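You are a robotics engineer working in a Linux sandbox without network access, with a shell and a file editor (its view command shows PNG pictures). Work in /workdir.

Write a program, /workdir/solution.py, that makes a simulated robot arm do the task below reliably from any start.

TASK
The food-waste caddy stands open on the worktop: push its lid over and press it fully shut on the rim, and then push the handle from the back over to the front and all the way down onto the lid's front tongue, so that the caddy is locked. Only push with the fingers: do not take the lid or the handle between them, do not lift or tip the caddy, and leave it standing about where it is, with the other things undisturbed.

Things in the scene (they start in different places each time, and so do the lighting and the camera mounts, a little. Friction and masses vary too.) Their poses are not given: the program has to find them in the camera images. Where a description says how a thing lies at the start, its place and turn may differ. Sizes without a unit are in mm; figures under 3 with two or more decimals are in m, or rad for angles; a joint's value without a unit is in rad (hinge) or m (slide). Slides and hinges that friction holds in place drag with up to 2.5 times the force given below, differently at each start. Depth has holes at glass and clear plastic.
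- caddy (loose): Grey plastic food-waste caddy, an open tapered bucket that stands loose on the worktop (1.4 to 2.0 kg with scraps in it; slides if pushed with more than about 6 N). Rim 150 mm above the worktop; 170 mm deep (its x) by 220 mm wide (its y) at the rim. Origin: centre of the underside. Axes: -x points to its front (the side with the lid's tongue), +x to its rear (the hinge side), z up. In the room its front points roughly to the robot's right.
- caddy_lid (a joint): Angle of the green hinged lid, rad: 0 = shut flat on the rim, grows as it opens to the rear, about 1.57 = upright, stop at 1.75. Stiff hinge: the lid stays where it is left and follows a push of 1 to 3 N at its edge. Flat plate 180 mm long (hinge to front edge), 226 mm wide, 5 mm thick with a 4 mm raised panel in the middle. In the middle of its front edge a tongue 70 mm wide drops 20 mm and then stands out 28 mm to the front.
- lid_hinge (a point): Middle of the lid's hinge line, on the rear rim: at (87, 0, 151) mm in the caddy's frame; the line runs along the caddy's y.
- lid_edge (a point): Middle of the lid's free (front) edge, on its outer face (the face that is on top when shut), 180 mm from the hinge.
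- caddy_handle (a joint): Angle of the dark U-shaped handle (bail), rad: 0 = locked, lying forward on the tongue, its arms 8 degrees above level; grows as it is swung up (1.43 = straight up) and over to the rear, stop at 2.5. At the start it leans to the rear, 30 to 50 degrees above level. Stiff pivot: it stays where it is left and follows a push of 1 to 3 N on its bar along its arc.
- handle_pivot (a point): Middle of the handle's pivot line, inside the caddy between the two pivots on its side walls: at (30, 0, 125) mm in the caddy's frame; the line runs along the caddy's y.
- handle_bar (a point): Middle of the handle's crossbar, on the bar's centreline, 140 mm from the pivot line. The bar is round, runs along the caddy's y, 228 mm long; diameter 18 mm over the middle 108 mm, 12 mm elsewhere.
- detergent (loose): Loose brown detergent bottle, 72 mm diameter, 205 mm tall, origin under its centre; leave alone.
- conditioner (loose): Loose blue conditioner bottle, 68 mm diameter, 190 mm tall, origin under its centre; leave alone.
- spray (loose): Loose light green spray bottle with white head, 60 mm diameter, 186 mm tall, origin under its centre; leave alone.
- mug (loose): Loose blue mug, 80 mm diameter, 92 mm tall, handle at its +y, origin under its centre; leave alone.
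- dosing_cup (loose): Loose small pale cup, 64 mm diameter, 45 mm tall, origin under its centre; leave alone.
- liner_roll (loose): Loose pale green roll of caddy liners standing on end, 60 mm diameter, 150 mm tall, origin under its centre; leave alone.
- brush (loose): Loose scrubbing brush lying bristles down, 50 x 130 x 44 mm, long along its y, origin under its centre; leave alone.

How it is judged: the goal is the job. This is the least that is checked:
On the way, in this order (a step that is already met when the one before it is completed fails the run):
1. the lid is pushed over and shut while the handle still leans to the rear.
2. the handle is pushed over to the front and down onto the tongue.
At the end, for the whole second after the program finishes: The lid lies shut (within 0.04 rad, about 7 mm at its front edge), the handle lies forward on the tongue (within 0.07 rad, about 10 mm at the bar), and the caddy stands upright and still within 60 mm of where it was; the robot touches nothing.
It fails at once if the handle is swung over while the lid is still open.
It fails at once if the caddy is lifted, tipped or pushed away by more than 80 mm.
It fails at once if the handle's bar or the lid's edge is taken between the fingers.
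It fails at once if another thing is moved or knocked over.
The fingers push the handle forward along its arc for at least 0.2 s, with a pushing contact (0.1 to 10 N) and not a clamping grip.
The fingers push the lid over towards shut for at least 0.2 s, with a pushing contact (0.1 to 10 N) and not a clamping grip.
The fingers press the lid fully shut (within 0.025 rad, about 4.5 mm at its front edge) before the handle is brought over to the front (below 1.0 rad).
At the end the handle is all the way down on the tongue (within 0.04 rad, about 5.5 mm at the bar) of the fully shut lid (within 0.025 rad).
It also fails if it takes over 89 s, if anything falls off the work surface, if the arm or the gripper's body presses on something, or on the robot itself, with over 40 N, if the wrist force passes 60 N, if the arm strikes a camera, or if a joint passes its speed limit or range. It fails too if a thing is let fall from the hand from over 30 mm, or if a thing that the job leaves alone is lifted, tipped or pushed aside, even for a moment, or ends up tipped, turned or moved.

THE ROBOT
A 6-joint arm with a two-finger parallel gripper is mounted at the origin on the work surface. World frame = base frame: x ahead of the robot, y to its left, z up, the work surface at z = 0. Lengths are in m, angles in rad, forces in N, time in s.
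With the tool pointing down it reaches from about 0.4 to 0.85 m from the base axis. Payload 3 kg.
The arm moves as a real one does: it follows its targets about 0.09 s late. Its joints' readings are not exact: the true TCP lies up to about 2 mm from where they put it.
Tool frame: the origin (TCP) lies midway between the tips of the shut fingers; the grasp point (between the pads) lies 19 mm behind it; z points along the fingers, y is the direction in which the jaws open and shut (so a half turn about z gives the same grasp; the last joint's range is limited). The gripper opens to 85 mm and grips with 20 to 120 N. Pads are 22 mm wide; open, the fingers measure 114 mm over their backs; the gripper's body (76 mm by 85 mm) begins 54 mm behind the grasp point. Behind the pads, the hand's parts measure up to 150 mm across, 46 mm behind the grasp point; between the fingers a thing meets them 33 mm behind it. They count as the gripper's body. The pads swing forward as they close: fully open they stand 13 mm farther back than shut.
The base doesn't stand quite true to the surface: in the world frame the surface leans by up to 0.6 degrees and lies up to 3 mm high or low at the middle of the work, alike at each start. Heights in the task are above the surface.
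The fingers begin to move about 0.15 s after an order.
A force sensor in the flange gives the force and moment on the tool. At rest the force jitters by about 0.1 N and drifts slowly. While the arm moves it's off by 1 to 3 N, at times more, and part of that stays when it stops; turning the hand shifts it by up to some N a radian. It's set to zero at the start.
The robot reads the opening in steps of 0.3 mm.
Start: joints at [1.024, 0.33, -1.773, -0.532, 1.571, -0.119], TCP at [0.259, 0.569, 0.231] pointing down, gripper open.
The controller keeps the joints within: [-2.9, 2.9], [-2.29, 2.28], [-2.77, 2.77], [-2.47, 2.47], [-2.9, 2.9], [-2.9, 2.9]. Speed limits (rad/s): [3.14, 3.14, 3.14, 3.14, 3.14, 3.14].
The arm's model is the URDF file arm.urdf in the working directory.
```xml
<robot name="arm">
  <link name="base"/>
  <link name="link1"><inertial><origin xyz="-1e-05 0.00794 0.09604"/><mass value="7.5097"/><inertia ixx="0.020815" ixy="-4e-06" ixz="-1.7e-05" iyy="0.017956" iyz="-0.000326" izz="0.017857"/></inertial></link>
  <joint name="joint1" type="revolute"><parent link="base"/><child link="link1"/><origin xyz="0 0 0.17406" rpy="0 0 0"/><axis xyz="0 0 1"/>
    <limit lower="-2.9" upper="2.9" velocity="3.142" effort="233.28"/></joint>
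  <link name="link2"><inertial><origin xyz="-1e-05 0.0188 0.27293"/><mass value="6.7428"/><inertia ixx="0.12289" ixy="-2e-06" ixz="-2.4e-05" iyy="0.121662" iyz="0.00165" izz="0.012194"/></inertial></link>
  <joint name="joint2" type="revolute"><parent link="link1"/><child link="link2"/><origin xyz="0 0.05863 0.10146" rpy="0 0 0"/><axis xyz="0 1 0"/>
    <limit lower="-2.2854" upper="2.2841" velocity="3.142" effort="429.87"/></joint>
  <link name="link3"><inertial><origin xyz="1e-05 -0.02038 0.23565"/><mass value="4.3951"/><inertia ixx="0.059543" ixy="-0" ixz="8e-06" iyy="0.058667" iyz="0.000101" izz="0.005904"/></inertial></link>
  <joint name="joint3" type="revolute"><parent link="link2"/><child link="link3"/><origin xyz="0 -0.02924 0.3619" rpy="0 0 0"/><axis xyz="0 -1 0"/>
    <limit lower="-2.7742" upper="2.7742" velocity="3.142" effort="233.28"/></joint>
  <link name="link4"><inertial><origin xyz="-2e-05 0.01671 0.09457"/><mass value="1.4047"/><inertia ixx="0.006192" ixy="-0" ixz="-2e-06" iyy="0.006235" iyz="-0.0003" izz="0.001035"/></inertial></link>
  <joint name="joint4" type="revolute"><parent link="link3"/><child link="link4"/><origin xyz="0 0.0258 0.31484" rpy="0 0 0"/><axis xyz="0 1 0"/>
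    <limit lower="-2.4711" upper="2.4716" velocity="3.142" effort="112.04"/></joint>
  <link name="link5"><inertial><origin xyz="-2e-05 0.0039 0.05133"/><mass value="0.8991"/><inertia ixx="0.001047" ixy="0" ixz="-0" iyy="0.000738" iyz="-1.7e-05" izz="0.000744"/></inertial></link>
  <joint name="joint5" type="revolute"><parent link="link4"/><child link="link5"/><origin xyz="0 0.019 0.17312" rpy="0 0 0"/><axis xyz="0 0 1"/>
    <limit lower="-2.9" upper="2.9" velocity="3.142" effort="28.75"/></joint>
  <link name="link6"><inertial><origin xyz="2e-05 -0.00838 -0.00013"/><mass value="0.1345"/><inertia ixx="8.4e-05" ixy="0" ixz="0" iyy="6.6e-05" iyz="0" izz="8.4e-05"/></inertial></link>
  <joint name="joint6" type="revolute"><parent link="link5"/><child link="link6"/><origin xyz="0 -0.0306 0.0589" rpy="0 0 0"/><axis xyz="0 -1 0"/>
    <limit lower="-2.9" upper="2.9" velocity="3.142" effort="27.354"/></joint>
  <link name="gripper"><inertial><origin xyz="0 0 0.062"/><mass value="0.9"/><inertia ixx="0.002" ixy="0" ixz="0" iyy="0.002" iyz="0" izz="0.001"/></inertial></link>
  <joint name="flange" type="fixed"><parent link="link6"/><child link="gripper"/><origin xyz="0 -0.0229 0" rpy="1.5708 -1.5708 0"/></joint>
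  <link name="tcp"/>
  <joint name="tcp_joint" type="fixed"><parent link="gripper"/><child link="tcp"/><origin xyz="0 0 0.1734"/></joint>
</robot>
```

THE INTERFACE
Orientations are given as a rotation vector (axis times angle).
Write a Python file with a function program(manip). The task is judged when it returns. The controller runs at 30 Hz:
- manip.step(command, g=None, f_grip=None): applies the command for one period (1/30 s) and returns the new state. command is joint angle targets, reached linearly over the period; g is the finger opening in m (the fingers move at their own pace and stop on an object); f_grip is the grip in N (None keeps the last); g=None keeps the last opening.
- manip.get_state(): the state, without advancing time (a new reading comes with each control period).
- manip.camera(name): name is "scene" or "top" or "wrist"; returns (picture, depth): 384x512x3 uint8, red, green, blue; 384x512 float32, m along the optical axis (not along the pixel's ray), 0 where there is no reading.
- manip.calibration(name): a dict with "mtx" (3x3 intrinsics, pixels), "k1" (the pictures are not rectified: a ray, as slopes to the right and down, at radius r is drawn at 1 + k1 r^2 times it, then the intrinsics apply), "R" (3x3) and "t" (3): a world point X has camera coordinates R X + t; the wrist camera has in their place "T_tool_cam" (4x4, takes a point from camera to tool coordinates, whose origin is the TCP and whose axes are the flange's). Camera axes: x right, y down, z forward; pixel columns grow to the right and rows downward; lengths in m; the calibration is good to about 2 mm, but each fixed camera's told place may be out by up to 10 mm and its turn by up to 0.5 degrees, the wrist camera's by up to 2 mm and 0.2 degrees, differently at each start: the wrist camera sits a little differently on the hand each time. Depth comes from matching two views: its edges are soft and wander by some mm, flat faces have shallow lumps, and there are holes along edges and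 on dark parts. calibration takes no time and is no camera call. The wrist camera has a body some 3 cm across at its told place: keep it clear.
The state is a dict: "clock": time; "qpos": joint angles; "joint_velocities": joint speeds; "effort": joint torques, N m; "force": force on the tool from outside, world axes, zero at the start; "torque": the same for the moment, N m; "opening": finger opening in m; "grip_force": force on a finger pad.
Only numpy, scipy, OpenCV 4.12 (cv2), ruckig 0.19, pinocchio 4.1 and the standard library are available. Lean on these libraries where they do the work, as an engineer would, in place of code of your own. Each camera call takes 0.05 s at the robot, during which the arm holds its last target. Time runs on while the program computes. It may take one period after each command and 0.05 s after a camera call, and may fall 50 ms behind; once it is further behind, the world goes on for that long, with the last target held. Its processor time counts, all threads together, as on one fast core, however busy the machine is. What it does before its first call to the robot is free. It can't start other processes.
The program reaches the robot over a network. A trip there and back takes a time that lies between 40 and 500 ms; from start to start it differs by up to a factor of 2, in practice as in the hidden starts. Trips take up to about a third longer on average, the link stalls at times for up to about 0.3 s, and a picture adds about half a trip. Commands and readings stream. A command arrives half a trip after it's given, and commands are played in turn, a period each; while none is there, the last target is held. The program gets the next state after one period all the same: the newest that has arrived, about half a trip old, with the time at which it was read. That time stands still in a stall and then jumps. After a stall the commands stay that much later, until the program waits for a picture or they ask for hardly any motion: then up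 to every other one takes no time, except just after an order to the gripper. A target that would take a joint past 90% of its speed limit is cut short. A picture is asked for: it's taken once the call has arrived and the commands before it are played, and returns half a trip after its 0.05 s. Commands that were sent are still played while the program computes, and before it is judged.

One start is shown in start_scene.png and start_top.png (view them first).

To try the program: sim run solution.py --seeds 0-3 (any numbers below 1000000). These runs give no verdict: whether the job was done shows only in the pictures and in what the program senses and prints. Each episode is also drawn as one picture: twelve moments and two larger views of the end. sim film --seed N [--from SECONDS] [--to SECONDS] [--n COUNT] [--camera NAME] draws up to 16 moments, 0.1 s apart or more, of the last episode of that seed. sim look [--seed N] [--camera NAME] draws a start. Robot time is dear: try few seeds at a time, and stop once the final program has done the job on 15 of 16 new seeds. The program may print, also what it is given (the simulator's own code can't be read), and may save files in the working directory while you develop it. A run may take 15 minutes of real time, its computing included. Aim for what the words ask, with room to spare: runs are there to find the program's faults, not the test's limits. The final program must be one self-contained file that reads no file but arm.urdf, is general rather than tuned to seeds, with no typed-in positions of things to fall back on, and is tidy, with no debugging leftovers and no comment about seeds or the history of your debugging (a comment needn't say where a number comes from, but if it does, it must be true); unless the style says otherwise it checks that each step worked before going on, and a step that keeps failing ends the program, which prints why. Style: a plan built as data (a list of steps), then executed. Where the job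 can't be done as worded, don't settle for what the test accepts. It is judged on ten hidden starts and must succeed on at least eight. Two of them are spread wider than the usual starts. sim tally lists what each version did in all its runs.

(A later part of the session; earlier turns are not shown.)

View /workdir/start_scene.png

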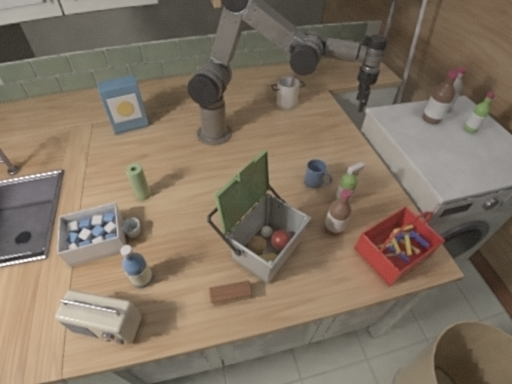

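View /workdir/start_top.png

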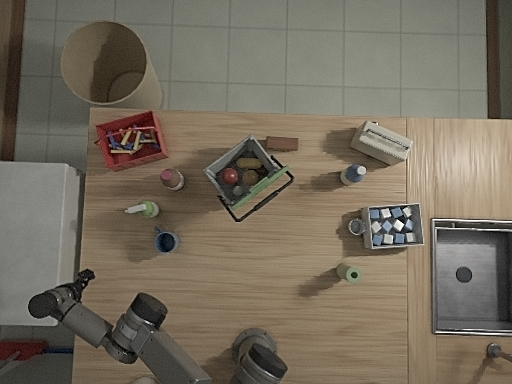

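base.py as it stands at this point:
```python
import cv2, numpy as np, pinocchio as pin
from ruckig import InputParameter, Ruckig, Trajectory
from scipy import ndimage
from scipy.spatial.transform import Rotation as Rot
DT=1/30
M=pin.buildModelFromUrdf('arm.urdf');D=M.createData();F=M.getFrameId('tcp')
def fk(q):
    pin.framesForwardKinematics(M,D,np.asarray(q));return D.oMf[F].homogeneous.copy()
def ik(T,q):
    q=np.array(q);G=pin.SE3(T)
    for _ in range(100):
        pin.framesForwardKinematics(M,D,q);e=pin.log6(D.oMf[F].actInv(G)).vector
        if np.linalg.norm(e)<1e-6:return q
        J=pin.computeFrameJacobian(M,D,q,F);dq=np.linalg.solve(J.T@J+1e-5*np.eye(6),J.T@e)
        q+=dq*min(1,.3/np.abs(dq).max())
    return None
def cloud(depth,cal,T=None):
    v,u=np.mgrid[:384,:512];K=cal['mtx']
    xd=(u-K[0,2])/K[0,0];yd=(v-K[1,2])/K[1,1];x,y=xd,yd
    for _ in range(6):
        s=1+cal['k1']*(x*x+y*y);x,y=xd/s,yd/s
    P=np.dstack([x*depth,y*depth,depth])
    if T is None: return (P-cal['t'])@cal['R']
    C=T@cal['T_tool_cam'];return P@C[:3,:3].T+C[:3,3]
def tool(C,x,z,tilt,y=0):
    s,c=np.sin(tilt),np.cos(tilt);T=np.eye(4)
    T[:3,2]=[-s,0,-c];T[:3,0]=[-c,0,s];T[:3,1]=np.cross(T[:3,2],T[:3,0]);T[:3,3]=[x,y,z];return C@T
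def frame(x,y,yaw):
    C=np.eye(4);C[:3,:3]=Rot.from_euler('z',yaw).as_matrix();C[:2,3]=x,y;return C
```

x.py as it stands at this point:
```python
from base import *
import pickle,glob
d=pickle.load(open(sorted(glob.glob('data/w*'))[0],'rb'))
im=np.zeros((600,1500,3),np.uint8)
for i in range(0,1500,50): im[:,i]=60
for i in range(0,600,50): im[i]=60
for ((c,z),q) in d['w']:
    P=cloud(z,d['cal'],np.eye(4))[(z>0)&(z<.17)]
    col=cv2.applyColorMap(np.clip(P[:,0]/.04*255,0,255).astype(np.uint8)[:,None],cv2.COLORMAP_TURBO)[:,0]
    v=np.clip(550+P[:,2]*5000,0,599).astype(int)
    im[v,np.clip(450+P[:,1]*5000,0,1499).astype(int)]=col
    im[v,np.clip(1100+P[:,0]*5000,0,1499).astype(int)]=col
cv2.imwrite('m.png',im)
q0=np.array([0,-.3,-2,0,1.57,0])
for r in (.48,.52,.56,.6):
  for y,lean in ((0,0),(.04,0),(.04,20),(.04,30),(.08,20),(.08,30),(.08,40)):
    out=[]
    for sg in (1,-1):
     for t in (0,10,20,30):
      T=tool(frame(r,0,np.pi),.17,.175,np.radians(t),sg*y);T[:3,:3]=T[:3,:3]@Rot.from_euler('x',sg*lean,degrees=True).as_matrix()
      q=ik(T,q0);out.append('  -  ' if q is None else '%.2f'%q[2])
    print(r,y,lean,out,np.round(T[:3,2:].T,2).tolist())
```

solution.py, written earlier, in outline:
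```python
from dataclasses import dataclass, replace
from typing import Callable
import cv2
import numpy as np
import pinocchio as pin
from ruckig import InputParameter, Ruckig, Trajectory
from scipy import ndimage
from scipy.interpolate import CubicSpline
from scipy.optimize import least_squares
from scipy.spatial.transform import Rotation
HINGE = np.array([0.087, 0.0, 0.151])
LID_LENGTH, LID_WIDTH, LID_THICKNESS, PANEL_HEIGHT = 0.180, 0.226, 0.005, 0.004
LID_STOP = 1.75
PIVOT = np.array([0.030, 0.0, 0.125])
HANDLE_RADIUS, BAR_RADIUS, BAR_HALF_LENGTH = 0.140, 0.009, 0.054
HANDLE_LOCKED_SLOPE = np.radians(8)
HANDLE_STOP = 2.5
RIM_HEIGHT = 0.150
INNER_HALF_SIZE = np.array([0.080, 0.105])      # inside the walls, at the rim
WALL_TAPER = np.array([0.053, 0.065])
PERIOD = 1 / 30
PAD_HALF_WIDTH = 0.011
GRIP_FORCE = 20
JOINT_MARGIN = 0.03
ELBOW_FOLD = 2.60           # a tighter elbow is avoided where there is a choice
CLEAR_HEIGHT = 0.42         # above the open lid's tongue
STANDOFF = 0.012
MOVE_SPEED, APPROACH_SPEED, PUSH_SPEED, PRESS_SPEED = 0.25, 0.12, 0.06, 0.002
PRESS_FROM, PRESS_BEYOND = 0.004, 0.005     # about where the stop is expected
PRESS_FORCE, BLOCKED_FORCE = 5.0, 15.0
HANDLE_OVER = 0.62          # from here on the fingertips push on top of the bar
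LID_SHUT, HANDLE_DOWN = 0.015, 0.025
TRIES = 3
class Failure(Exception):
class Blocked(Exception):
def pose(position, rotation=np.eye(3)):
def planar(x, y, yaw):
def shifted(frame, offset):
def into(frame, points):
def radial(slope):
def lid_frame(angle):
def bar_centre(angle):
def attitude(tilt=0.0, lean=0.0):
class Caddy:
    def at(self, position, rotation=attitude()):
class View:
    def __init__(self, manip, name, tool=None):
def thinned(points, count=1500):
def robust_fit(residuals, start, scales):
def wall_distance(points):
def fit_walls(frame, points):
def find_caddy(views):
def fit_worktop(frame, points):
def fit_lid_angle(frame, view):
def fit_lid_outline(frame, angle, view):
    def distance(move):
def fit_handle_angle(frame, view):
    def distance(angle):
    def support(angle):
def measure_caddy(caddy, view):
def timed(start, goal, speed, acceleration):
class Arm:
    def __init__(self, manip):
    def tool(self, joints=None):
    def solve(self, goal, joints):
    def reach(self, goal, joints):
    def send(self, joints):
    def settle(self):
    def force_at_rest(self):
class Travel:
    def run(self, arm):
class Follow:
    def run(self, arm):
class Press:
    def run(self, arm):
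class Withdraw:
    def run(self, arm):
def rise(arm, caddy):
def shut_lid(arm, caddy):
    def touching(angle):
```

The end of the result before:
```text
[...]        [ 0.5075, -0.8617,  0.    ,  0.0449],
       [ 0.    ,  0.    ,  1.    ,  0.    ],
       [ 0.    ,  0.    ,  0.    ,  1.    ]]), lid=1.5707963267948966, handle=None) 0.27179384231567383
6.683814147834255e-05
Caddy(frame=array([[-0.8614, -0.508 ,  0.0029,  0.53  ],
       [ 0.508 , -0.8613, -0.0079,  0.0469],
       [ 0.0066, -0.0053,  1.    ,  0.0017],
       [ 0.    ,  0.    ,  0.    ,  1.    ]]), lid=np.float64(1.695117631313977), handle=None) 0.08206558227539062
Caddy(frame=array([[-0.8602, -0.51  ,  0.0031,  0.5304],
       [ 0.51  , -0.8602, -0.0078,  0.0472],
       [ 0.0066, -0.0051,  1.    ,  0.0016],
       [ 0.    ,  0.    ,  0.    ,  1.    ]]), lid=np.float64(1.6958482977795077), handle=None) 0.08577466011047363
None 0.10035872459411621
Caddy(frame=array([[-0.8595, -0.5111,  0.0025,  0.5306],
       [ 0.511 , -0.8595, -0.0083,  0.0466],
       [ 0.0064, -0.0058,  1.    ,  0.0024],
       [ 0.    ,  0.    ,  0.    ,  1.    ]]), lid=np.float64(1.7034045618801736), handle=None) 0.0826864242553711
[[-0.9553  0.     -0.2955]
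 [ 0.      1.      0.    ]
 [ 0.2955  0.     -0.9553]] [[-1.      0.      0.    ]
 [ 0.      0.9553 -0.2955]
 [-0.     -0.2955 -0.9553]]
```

```bash
cd /workdir; cat > hook.py <<'E'

# ---- dev logging
import pickle,time
_prog=program
LOG={'t':[],'views':[],'marks':[],'est':[]}
class Spy:
    def __init__(s,m): s.m=m
    def get_state(s): return s.m.get_state()
    def calibration(s,n): return s.m.calibration(n)
    def camera(s,n):
        r=s.m.camera(n);LOG['views'].append((n,r,s.m.calibration(n),LOG['t'][-1][0] if LOG['t'] else None));return r
    def step(s,q,**k):
        r=s.m.step(q,**k);LOG['t'].append((np.array(q),r['clock'],np.array(r['qpos']),np.array(r['force']),r['grip_force'],r['opening']));return r
for _c in (Travel,Follow,Press):
    def _w(c):
        o=c.run
        def run(s,arm):
            i=len(LOG['t'])
            try: o(s,arm)
            finally: LOG['marks'].append((c.__name__+('G' if getattr(s,'guarded',0) else ''),i,len(LOG['t'])))
        c.run=run
    _w(_c)
_look=look
def look(*a):
    c=_look(*a);LOG['est'].append((c.frame,c.lid,c.handle));print('   at %.1f s'%LOG['t'][-1][1],np.round(c.frame[:3,3],4),'yaw %.1f'%np.degrees(np.arctan2(-c.frame[1,0],-c.frame[0,0])));return c
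def program(m):
    try: _prog(Spy(m))
    finally:
        f='data/r%d.pkl'%int(time.time()*1000);pickle.dump(LOG,open(f,'wb'))
        if LOG['t']:print(f,'min q3 %.2f'%min(t[0][2] for t in LOG['t']))
E
cat > r.sh <<'E'
cat solution.py hook.py > dev.py; sim run dev.py --seeds $1
E
cat > plot.py <<'E'
import pickle,sys,cv2,numpy as np
from base import fk
R=[]
for f in sys.argv[1:]:
    L=pickle.load(open(f,'rb'));C=L['est'][0][0];T=L['t'];F=np.array([t[3] for t in T])@C[:3,:3]
    im=np.full((300,1800,3),255,np.uint8);sx=1800/len(T)
    for v in range(-14,15,2): cv2.line(im,(0,150-v*10),(1800,150-v*10),(0,0,0) if v==0 else (225,225,225))
    for n,i,j in L['marks']:
        if j<=i: continue
        cv2.line(im,(int(i*sx),0),(int(i*sx),300),(180,180,180));cv2.putText(im,n[0]+n[-1],(int(i*sx),12),0,.4,(0,0,0))
        if n=='FollowG' or n=='Press': z=F[i+3:i+8].mean(0)
        elif n=='Travel': z=F[j-1]
        for a,c in enumerate([(0,0,255),(0,160,0),(255,0,0)]):
            if n!='Travel' and 'z' in dir(): cv2.polylines(im,[np.c_[np.arange(i,j)*sx,150-10*(F[i:j,a]-z[a])].astype(np.int32)],False,c)
    R.append(im)
cv2.imwrite('m.png',np.vstack(R))
E
sh r.sh 0-1; python3 plot.py $(ls data/r*|tail -2)
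```

View /workdir/m.png

```text
seed 0: ran (45.75 s, 0.73 s of it while the program computed)
  peaks (forces smoothed over 0.04 s; joint_speed as a share of its limit): {'wrist_N': 12.09, 'joint_speed': 0.32}
  printed:
       at 3.8 s [0.5299 0.0471 0.0012] yaw -30.5
    measure the caddy: lid 1.692 rad, handle not seen
       at 19.7 s [0.5304 0.0495 0.0017] yaw -30.5
    shut the lid: lid -0.003 rad, handle 2.433 rad
       at 32.0 s [0.543  0.0417 0.0016] yaw -30.4
    swing the handle over: lid -0.001 rad, handle 0.781 rad
       at 43.9 s [0.5451 0.0398 0.0016] yaw -28.9
    press the handle down: lid -0.002 rad, handle -0.004 rad
    The caddy is shut and locked.
    data/r1799219498397.pkl min q3 -2.53
seed 1: ran (44.23 s, 0.59 s of it while the program computed)
  peaks (forces smoothed over 0.04 s; joint_speed as a share of its limit): {'wrist_N': 11.89, 'joint_speed': 0.32}
  printed:
       at 3.7 s [0.635  0.1064 0.0019] yaw 17.6
    measure the caddy: lid 1.630 rad, handle not seen
       at 19.4 s [0.6327 0.1073 0.0024] yaw 17.8
    shut the lid: lid -0.005 rad, handle 2.276 rad
       at 31.1 s [0.6334 0.1092 0.0024] yaw 17.1
    swing the handle over: lid -0.003 rad, handle 0.659 rad
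       at 42.6 s [0.6386 0.1081 0.0022] yaw 17.5
    press the handle down: lid -0.004 rad, handle 0.000 rad
    The caddy is shut and locked.
    data/r1799219501041.pkl min q3 -2.29
seed 0 drawn, picture: /workdir/pics/film_5_0.png
seed 1 drawn, picture: /workdir/pics/film_5_1.png
2 run
```

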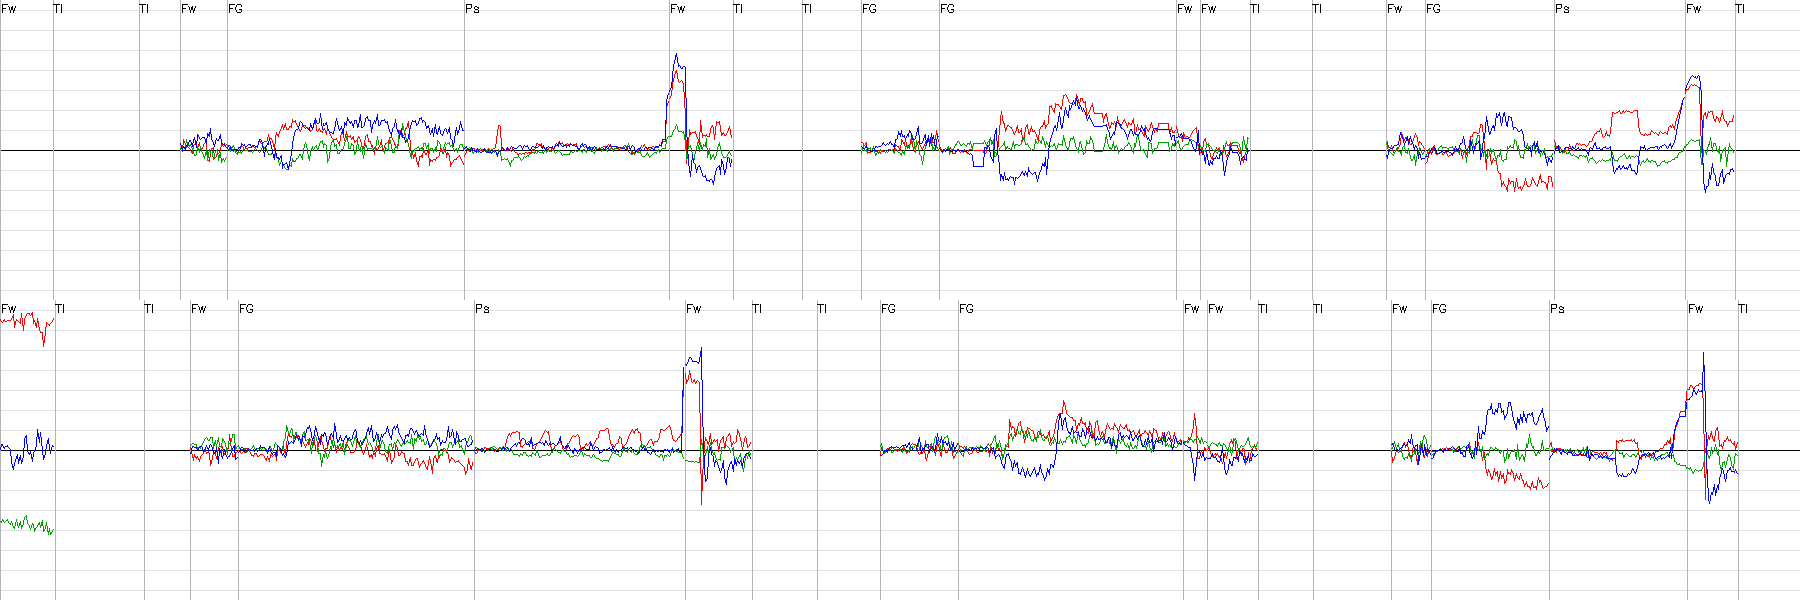

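```bash
cd /workdir; cat > x.py <<'E'
from base import *
import pickle,glob
rows=[]
for f in sorted(glob.glob('data/r*'))[-2:]:
    L=pickle.load(open(f,'rb'));V=[v for v in L['views'] if v[0]=='wrist']
    rows.append(np.hstack([v[1][0][...,::-1] for v in V]))
    for (n,i,j),C in zip([m for m in L['marks'] if m[0]=='Press'],[L['est'][0][0],L['est'][2][0]]):
        for k in list(range(i,j-12,15))+list(range(j-12,j+14,2)):
            t=L['t'][k];Ci=np.linalg.inv(C);print(k-j,np.round((Ci@fk(t[0]))[:3,3]*1e3,1),np.round((Ci@fk(t[2]))[:3,3]*1e3,1),np.round((t[3]-L['t'][i][3])@C[:3,:3],1))
        print()
im=np.zeros((400,2048,3),np.uint8)
for i in range(0,2048,50): im[:,i]=60
for i in range(0,400,50): im[i]=60
for k,c in ((1,(255,100,100)),(3,(0,255,255))):
    v=V[k];C=L['est'][k][0];P=cloud(v[1][1],v[2],fk(v[3]))[v[1][1]>.17];P=(P-C[:3,3])@C[:3,:3];P=P[abs(P[:,1])<.03]
    im[np.clip(200-(P[:,2]-.15)*5000,0,399).astype(int),np.clip(1000+P[:,0]*5000,0,2047).astype(int)]=c
cv2.imwrite('m.png',np.vstack(rows+[im]))
E
python3 x.py
```

View /workdir/m.png

View /workdir/pics/film_5_0.png

```text
-145 [-52.   0. 164.] [-52.    0.  164.9] [0. 0. 0.]
-130 [-52.    0.  163.8] [-52.   0. 164.] [ 0.6 -0.5 -0.3]
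-115 [-52.    0.  162.8] [-52.    0.  163.1] [ 0.6 -1.3  0.1]
-100 [-52.    0.  161.8] [-52.    0.  162.2] [ 0.4 -1.1  0.1]
-85 [-52.    0.  160.8] [-52.    0.  161.2] [ 0.6 -0.5  0.1]
-70 [-52.    0.  159.8] [-52.    0.  160.2] [ 1.3 -0.5  0.5]
-55 [-52.    0.  158.8] [-52.    0.  159.2] [ 0.9 -0.3 -0.3]
-40 [-52.    0.  157.8] [-52.    0.  158.2] [ 0.7 -0.5  0.2]
-25 [-52.    0.  156.8] [-5.200e+01  1.000e-01  1.572e+02] [ 0.2 -0.6  0.1]
-12 [-52.    0.  155.9] [-5.200e+01  1.000e-01  1.563e+02] [ 1.  -0.8  0. ]
-10 [-52.    0.  155.8] [-5.200e+01  1.000e-01  1.562e+02] [ 0.9 -0.7  0.2]
-8 [-52.    0.  155.7] [-5.21e+01  1.00e-01  1.56e+02] [ 0.9 -0.3  0.2]
-6 [-52.    0.  155.5] [-5.210e+01  1.000e-01  1.559e+02] [ 1.  -0.5  0.3]
-4 [-52.    0.  155.4] [-5.210e+01  1.000e-01  1.559e+02] [ 1.5 -0.2  0.9]
-2 [-52.    0.  155.3] [-52.1   0.  155.8] [4.9 0.5 4.7]
0 [-52.    0.  155.2] [-52.1   0.  155.8] [5.8 1.  5.7]
2 [-52.    0.  155.6] [-52.1   0.  155.8] [7.1 1.3 7.3]
4 [-52.    0.  156.9] [-52.2  -0.  155.7] [8.4 1.7 9.1]
6 [-52.    0.  159.7] [-52.2  -0.  155.7] [7.5 1.5 8.2]
8 [-52.    0.  164.1] [-52.2  -0.  155.7] [7.6 1.5 8. ]
10 [-52.    0.  170.1] [-52.2  -0.  155.7] [7.3 1.5 8.2]
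12 [-52.    0.  177.3] [-51.8   0.2 155.8] [-0.7 -1.3  2. ]

-93 [-109.9    0.   157.5] [-1.102e+02 -1.000e-01  1.586e+02] [0. 0. 0.]
-78 [-109.9    0.   157.3] [-109.9   -0.   157.5] [-0.7 -1.   0.3]
-63 [-109.9    0.   156.3] [-1.098e+02  1.000e-01  1.564e+02] [ 0.6 -1.7  0.5]
-48 [-109.9    0.   155.3] [-1.101e+02 -1.000e-01  1.558e+02] [ 2.8 -1.6 -1.6]
-33 [-109.9    0.   154.3] [-110.8   -0.3  155.6] [ 1.5 -1.2 -0.6]
-18 [-109.9    0.   153.3] [-110.    -0.   153.8] [ 0.8 -1.8  0.6]
-12 [-109.9    0.   152.9] [-110.     0.   153.3] [ 1.2 -1.6  0.6]
-10 [-110.     0.   152.7] [-110.     0.   153.1] [ 1.2 -1.4  0.5]
-8 [-110.     0.   152.6] [-110.    0.  153.] [ 1.  -1.3  1.1]
-6 [-110.     0.   152.5] [-110.    -0.   152.9] [ 2.4 -1.2  2.6]
-4 [-110.     0.   152.3] [-110.1   -0.   152.9] [ 2.9 -0.7  3.8]
-2 [-110.     0.   152.2] [-110.1   -0.   152.8] [ 3.8 -0.5  5.1]
0 [-110.     0.   152.2] [-110.1   -0.   152.8] [ 4.6 -0.2  6.2]
2 [-110.     0.   152.5] [-1.102e+02 -1.000e-01  1.528e+02] [5.1 0.2 7.1]
4 [-109.9    0.   153.8] [-1.102e+02 -1.000e-01  1.527e+02] [5.6 0.7 7.7]
6 [-109.9    0.   156.6] [-1.102e+02 -1.000e-01  1.527e+02] [5.5 0.4 7.6]
8 [-109.8    0.   161. ] [-1.102e+02 -1.000e-01  1.527e+02] [5.5 0.5 7.4]
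10 [-109.7    0.   167. ] [-1.102e+02 -1.000e-01  1.527e+02] [5.2 0.6 7.6]
12 [-109.6    0.   174.2] [-109.5    0.2  152.9] [-0.2 -1.9  0.8]

-145 [-52.  -0. 164.] [-5.210e+01  1.000e-01  1.645e+02] [0. 0. 0.]
-130 [-52.   -0.  163.7] [-5.20e+01  1.00e-01  1.64e+02] [ 0.1  0.2 -0.1]
-115 [-52.   -0.  162.7] [-5.220e+01  1.000e-01  1.631e+02] [ 1.8 -0.5  0.8]
-100 [-52.   -0.  161.7] [-5.200e+01  1.000e-01  1.619e+02] [ 0.9 -0.7  0.8]
-85 [-52.   -0.  160.7] [-5.19e+01  1.00e-01  1.61e+02] [ 0.6 -0.   0.6]
-70 [-52.   -0.  159.7] [-5.19e+01  1.00e-01  1.60e+02] [ 0.1 -0.6  0.3]
-55 [-52.   -0.  158.7] [-5.21e+01  1.00e-01  1.59e+02] [ 2. -1. -0.]
-40 [-52.   -0.  157.7] [-5.190e+01  1.000e-01  1.578e+02] [ 0.9 -0.2  0.3]
-25 [-52.   -0.  156.7] [-5.200e+01 -1.000e-01  1.572e+02] [ 0.9  0.3 -0.2]
-12 [-52.   -0.  155.8] [-52.2  -0.  156.2] [ 2.3 -0.4  0.1]
-10 [-52.   -0.  155.7] [-52.2  -0.  156.2] [ 2.3 -0.5  0. ]
-8 [-52.   -0.  155.5] [-5.200e+01 -1.000e-01  1.559e+02] [ 1.   0.  -0.2]
-6 [-52.   -0.  155.4] [-5.190e+01 -1.000e-01  1.558e+02] [ 1.   0.1 -0.1]
-4 [-52.   -0.  155.3] [-5.190e+01 -1.000e-01  1.558e+02] [ 1.3 -0.2 -0.1]
-2 [-52.   -0.  155.1] [-5.200e+01 -1.000e-01  1.557e+02] [ 3.1 -0.4  3.7]
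0 [-52.   -0.  155.1] [-52.1  -0.  155.6] [ 7.6 -1.   8.6]
2 [-52.   -0.  155.4] [-52.2  -0.  155.6] [ 7.1 -1.1  8.9]
4 [-52.   -0.  156.7] [-52.3  -0.  155.6] [ 7.  -1.1  9.2]
6 [-52.   -0.  159.5] [-52.3  -0.  155.6] [ 7.1 -1.2  8.9]
8 [-52.   -0.  163.9] [-52.3  -0.  155.6] [ 7.  -1.2  8.8]
10 [-52.   -0.  169.9] [-52.3  -0.  155.6] [ 6.8 -1.2  9. ]
12 [-52.   -0.  177.2] [-51.3  -0.2 155.7] [-2.7  0.5  3.8]

-95 [-109.9   -0.   157.5] [-1.106e+02  1.000e-01  1.587e+02] [0. 0. 0.]
-80 [-109.9   -0.   157.3] [-110.     0.   157.6] [-0.3 -0.   0.6]
-65 [-109.9   -0.   156.3] [-109.8   -0.   156.5] [-0.4 -0.5  0.3]
-50 [-109.9   -0.   155.3] [-109.7   -0.   155.6] [-1.1 -0.1  0.2]
-35 [-109.9   -0.   154.3] [-110.8    0.2  155.9] [ 0.4 -0.3 -0.8]
-20 [-109.9   -0.   153.3] [-1.102e+02  1.000e-01  1.539e+02] [-0.4 -0.8  0.3]
-12 [-109.9   -0.   152.8] [-109.9    0.   153.4] [ 0.9 -0.5  1.1]
-10 [-110.    -0.   152.7] [-109.9    0.   152.9] [-0.1 -0.4  2.2]
-8 [-110.    -0.   152.5] [-110.     0.   152.8] [ 2.1 -1.2  3.6]
-6 [-110.    -0.   152.4] [-1.100e+02  1.000e-01  1.528e+02] [ 3.1 -1.2  4.2]
-4 [-110.    -0.   152.3] [-1.100e+02  1.000e-01  1.528e+02] [ 3.5 -1.4  4.2]
-2 [-110.    -0.   152.1] [-1.100e+02  1.000e-01  1.528e+02] [ 3.5 -1.4  4.2]
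0 [-110.    -0.   152.1] [-1.101e+02  1.000e-01  1.527e+02] [ 5.7 -1.6  5.9]
2 [-110.    -0.   152.4] [-1.101e+02  1.000e-01  1.527e+02] [ 6.1 -1.6  6.2]
4 [-109.9   -0.   153.7] [-1.102e+02  1.000e-01  1.527e+02] [ 5.8 -2.3  7. ]
6 [-109.9   -0.   156.5] [-1.102e+02  1.000e-01  1.527e+02] [ 6.1 -2.   6.5]
8 [-109.8   -0.   160.9] [-1.102e+02  1.000e-01  1.526e+02] [ 6.3 -2.   6.8]
10 [-109.7   -0.   166.9] [-1.102e+02  1.000e-01  1.526e+02] [ 6.2 -1.7  6.7]
12 [-109.6   -0.   174.2] [-1.096e+02 -1.000e-01  1.527e+02] [-5.2  0.2  5.5]
```

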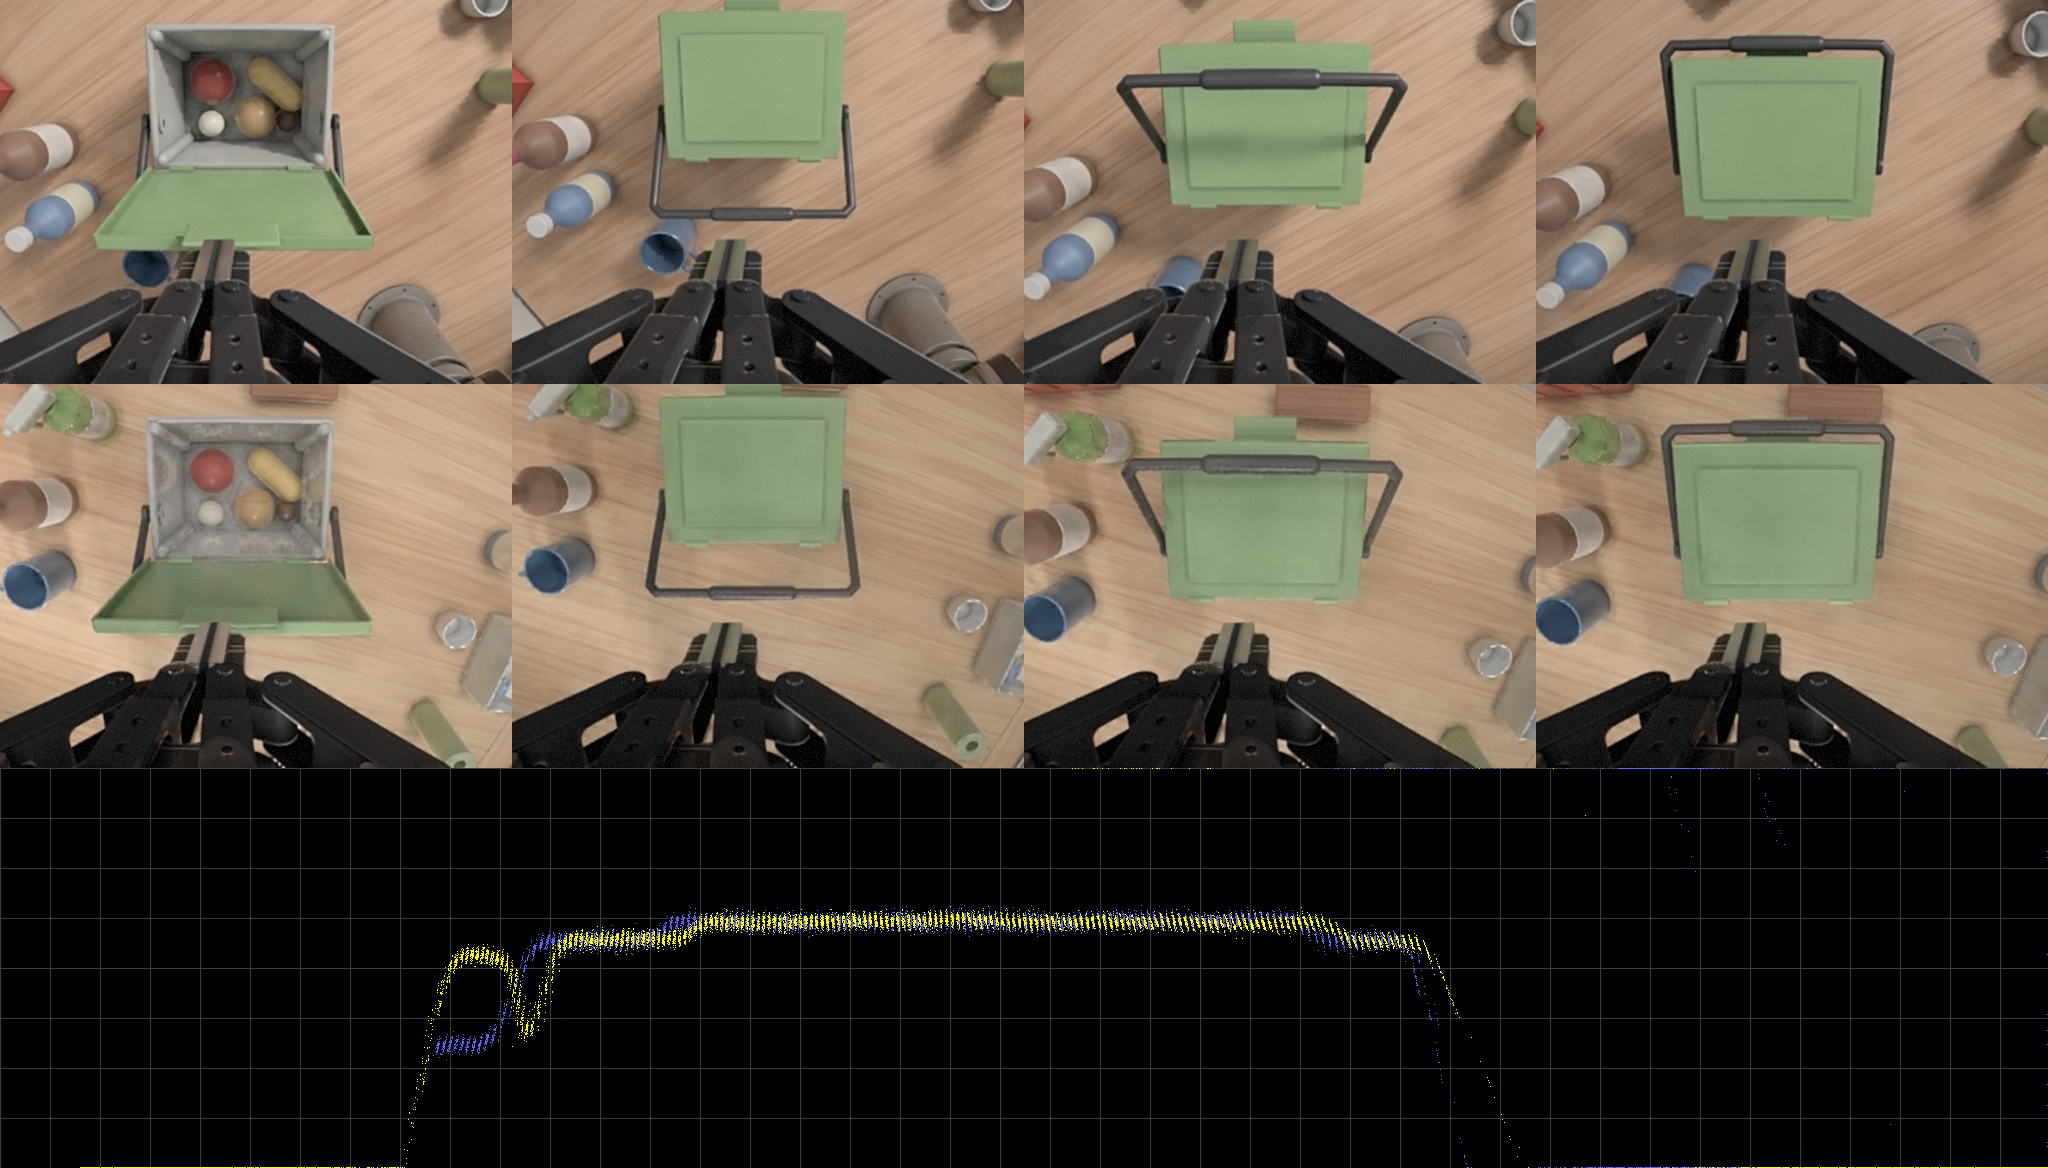

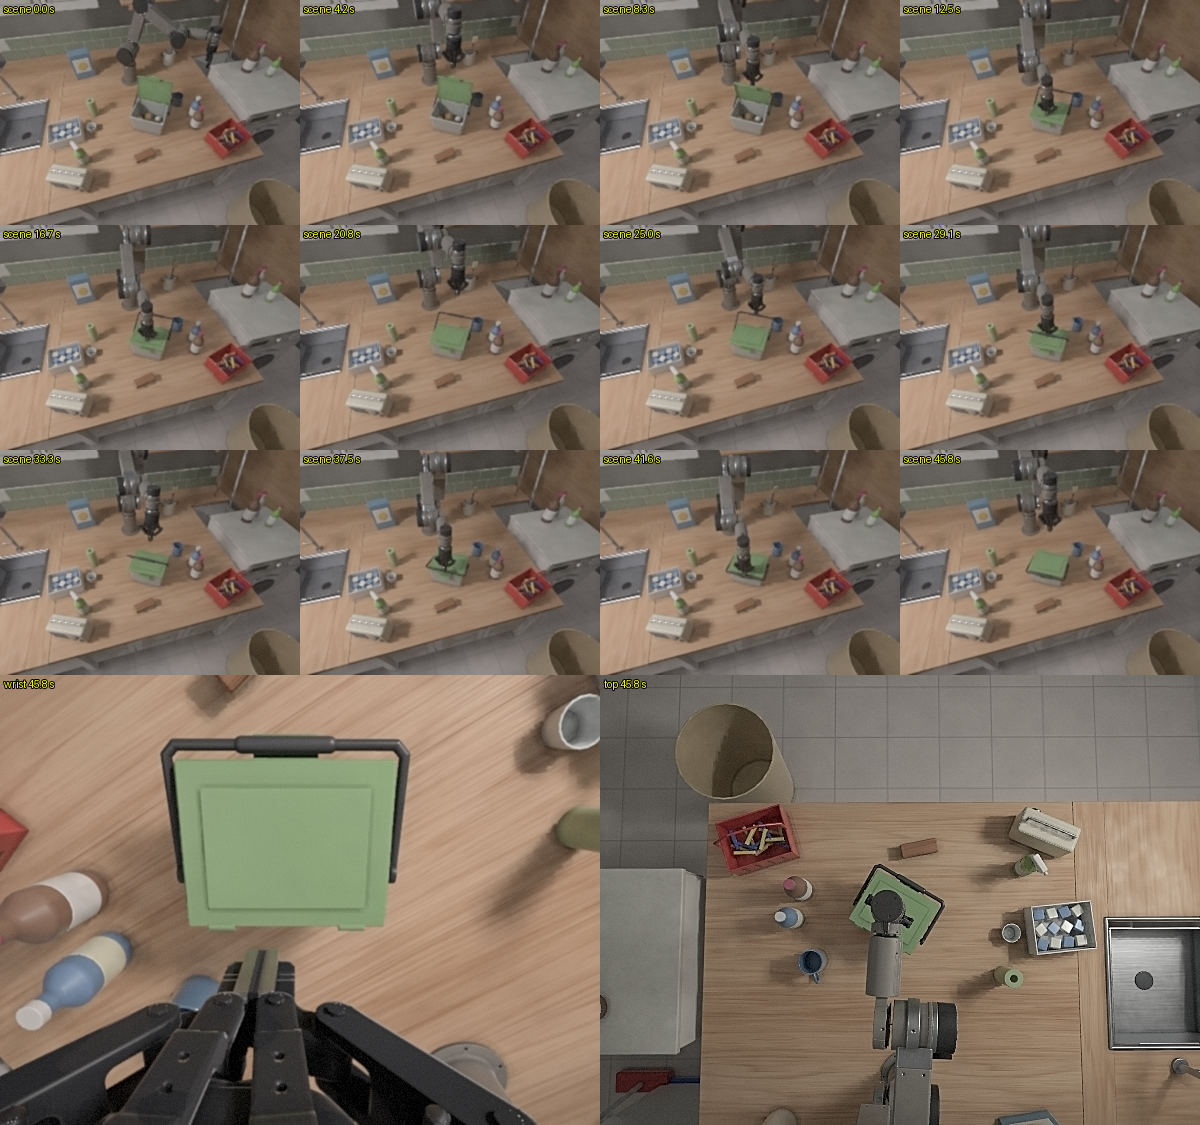

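```bash
cd /workdir; cat > off.py <<'E'
from solution import *
import pickle,glob
np.set_printoptions(precision=4,suppress=True)
class M:
    def camera(s,n): return s.v[1]
    def calibration(s,n): return s.v[2]
    def get_state(s): return {'qpos':np.zeros(6)}
m=M();arm=Arm(m)
def view(v):
    m.v=v;return View(m,v[0],arm.tool(v[3]) if v[0]=='wrist' else None)
E
cat > x.py <<'E'
from off import *
ims=[]
for f in sorted(glob.glob('data/r*'))[-2:]:
    L=pickle.load(open(f,'rb'));V=[v for v in L['views'] if v[0]=='wrist']
    im=np.zeros((1000,1000,3),np.uint8)
    for i in range(20,1000,40): im[:,i]=im[i]=50
    cv2.rectangle(im,(500-93*4,500-113*4),(500+87*4,500+113*4),(255,255,255))
    for k,c in ((1,(255,100,100)),(2,(0,0,255)),(3,(0,255,255))):
        v=view(V[k]);C=L['est'][0][0] if k==1 else L['est'][k][0]
        e=v.green&~ndimage.binary_erosion(v.green);eye=into(C,v.eye);r=v.rays[e]@C[:3,:3];P=eye+r*(.156-eye[2])/r[:,2:]
        for p in P: cv2.circle(im,(int(500+p[0]*4000),int(500+p[1]*4000)),1,c,-1)
    ims.append(im)
cv2.imwrite('m.png',np.hstack(ims))
E
python3 x.py
```

View /workdir/m.png

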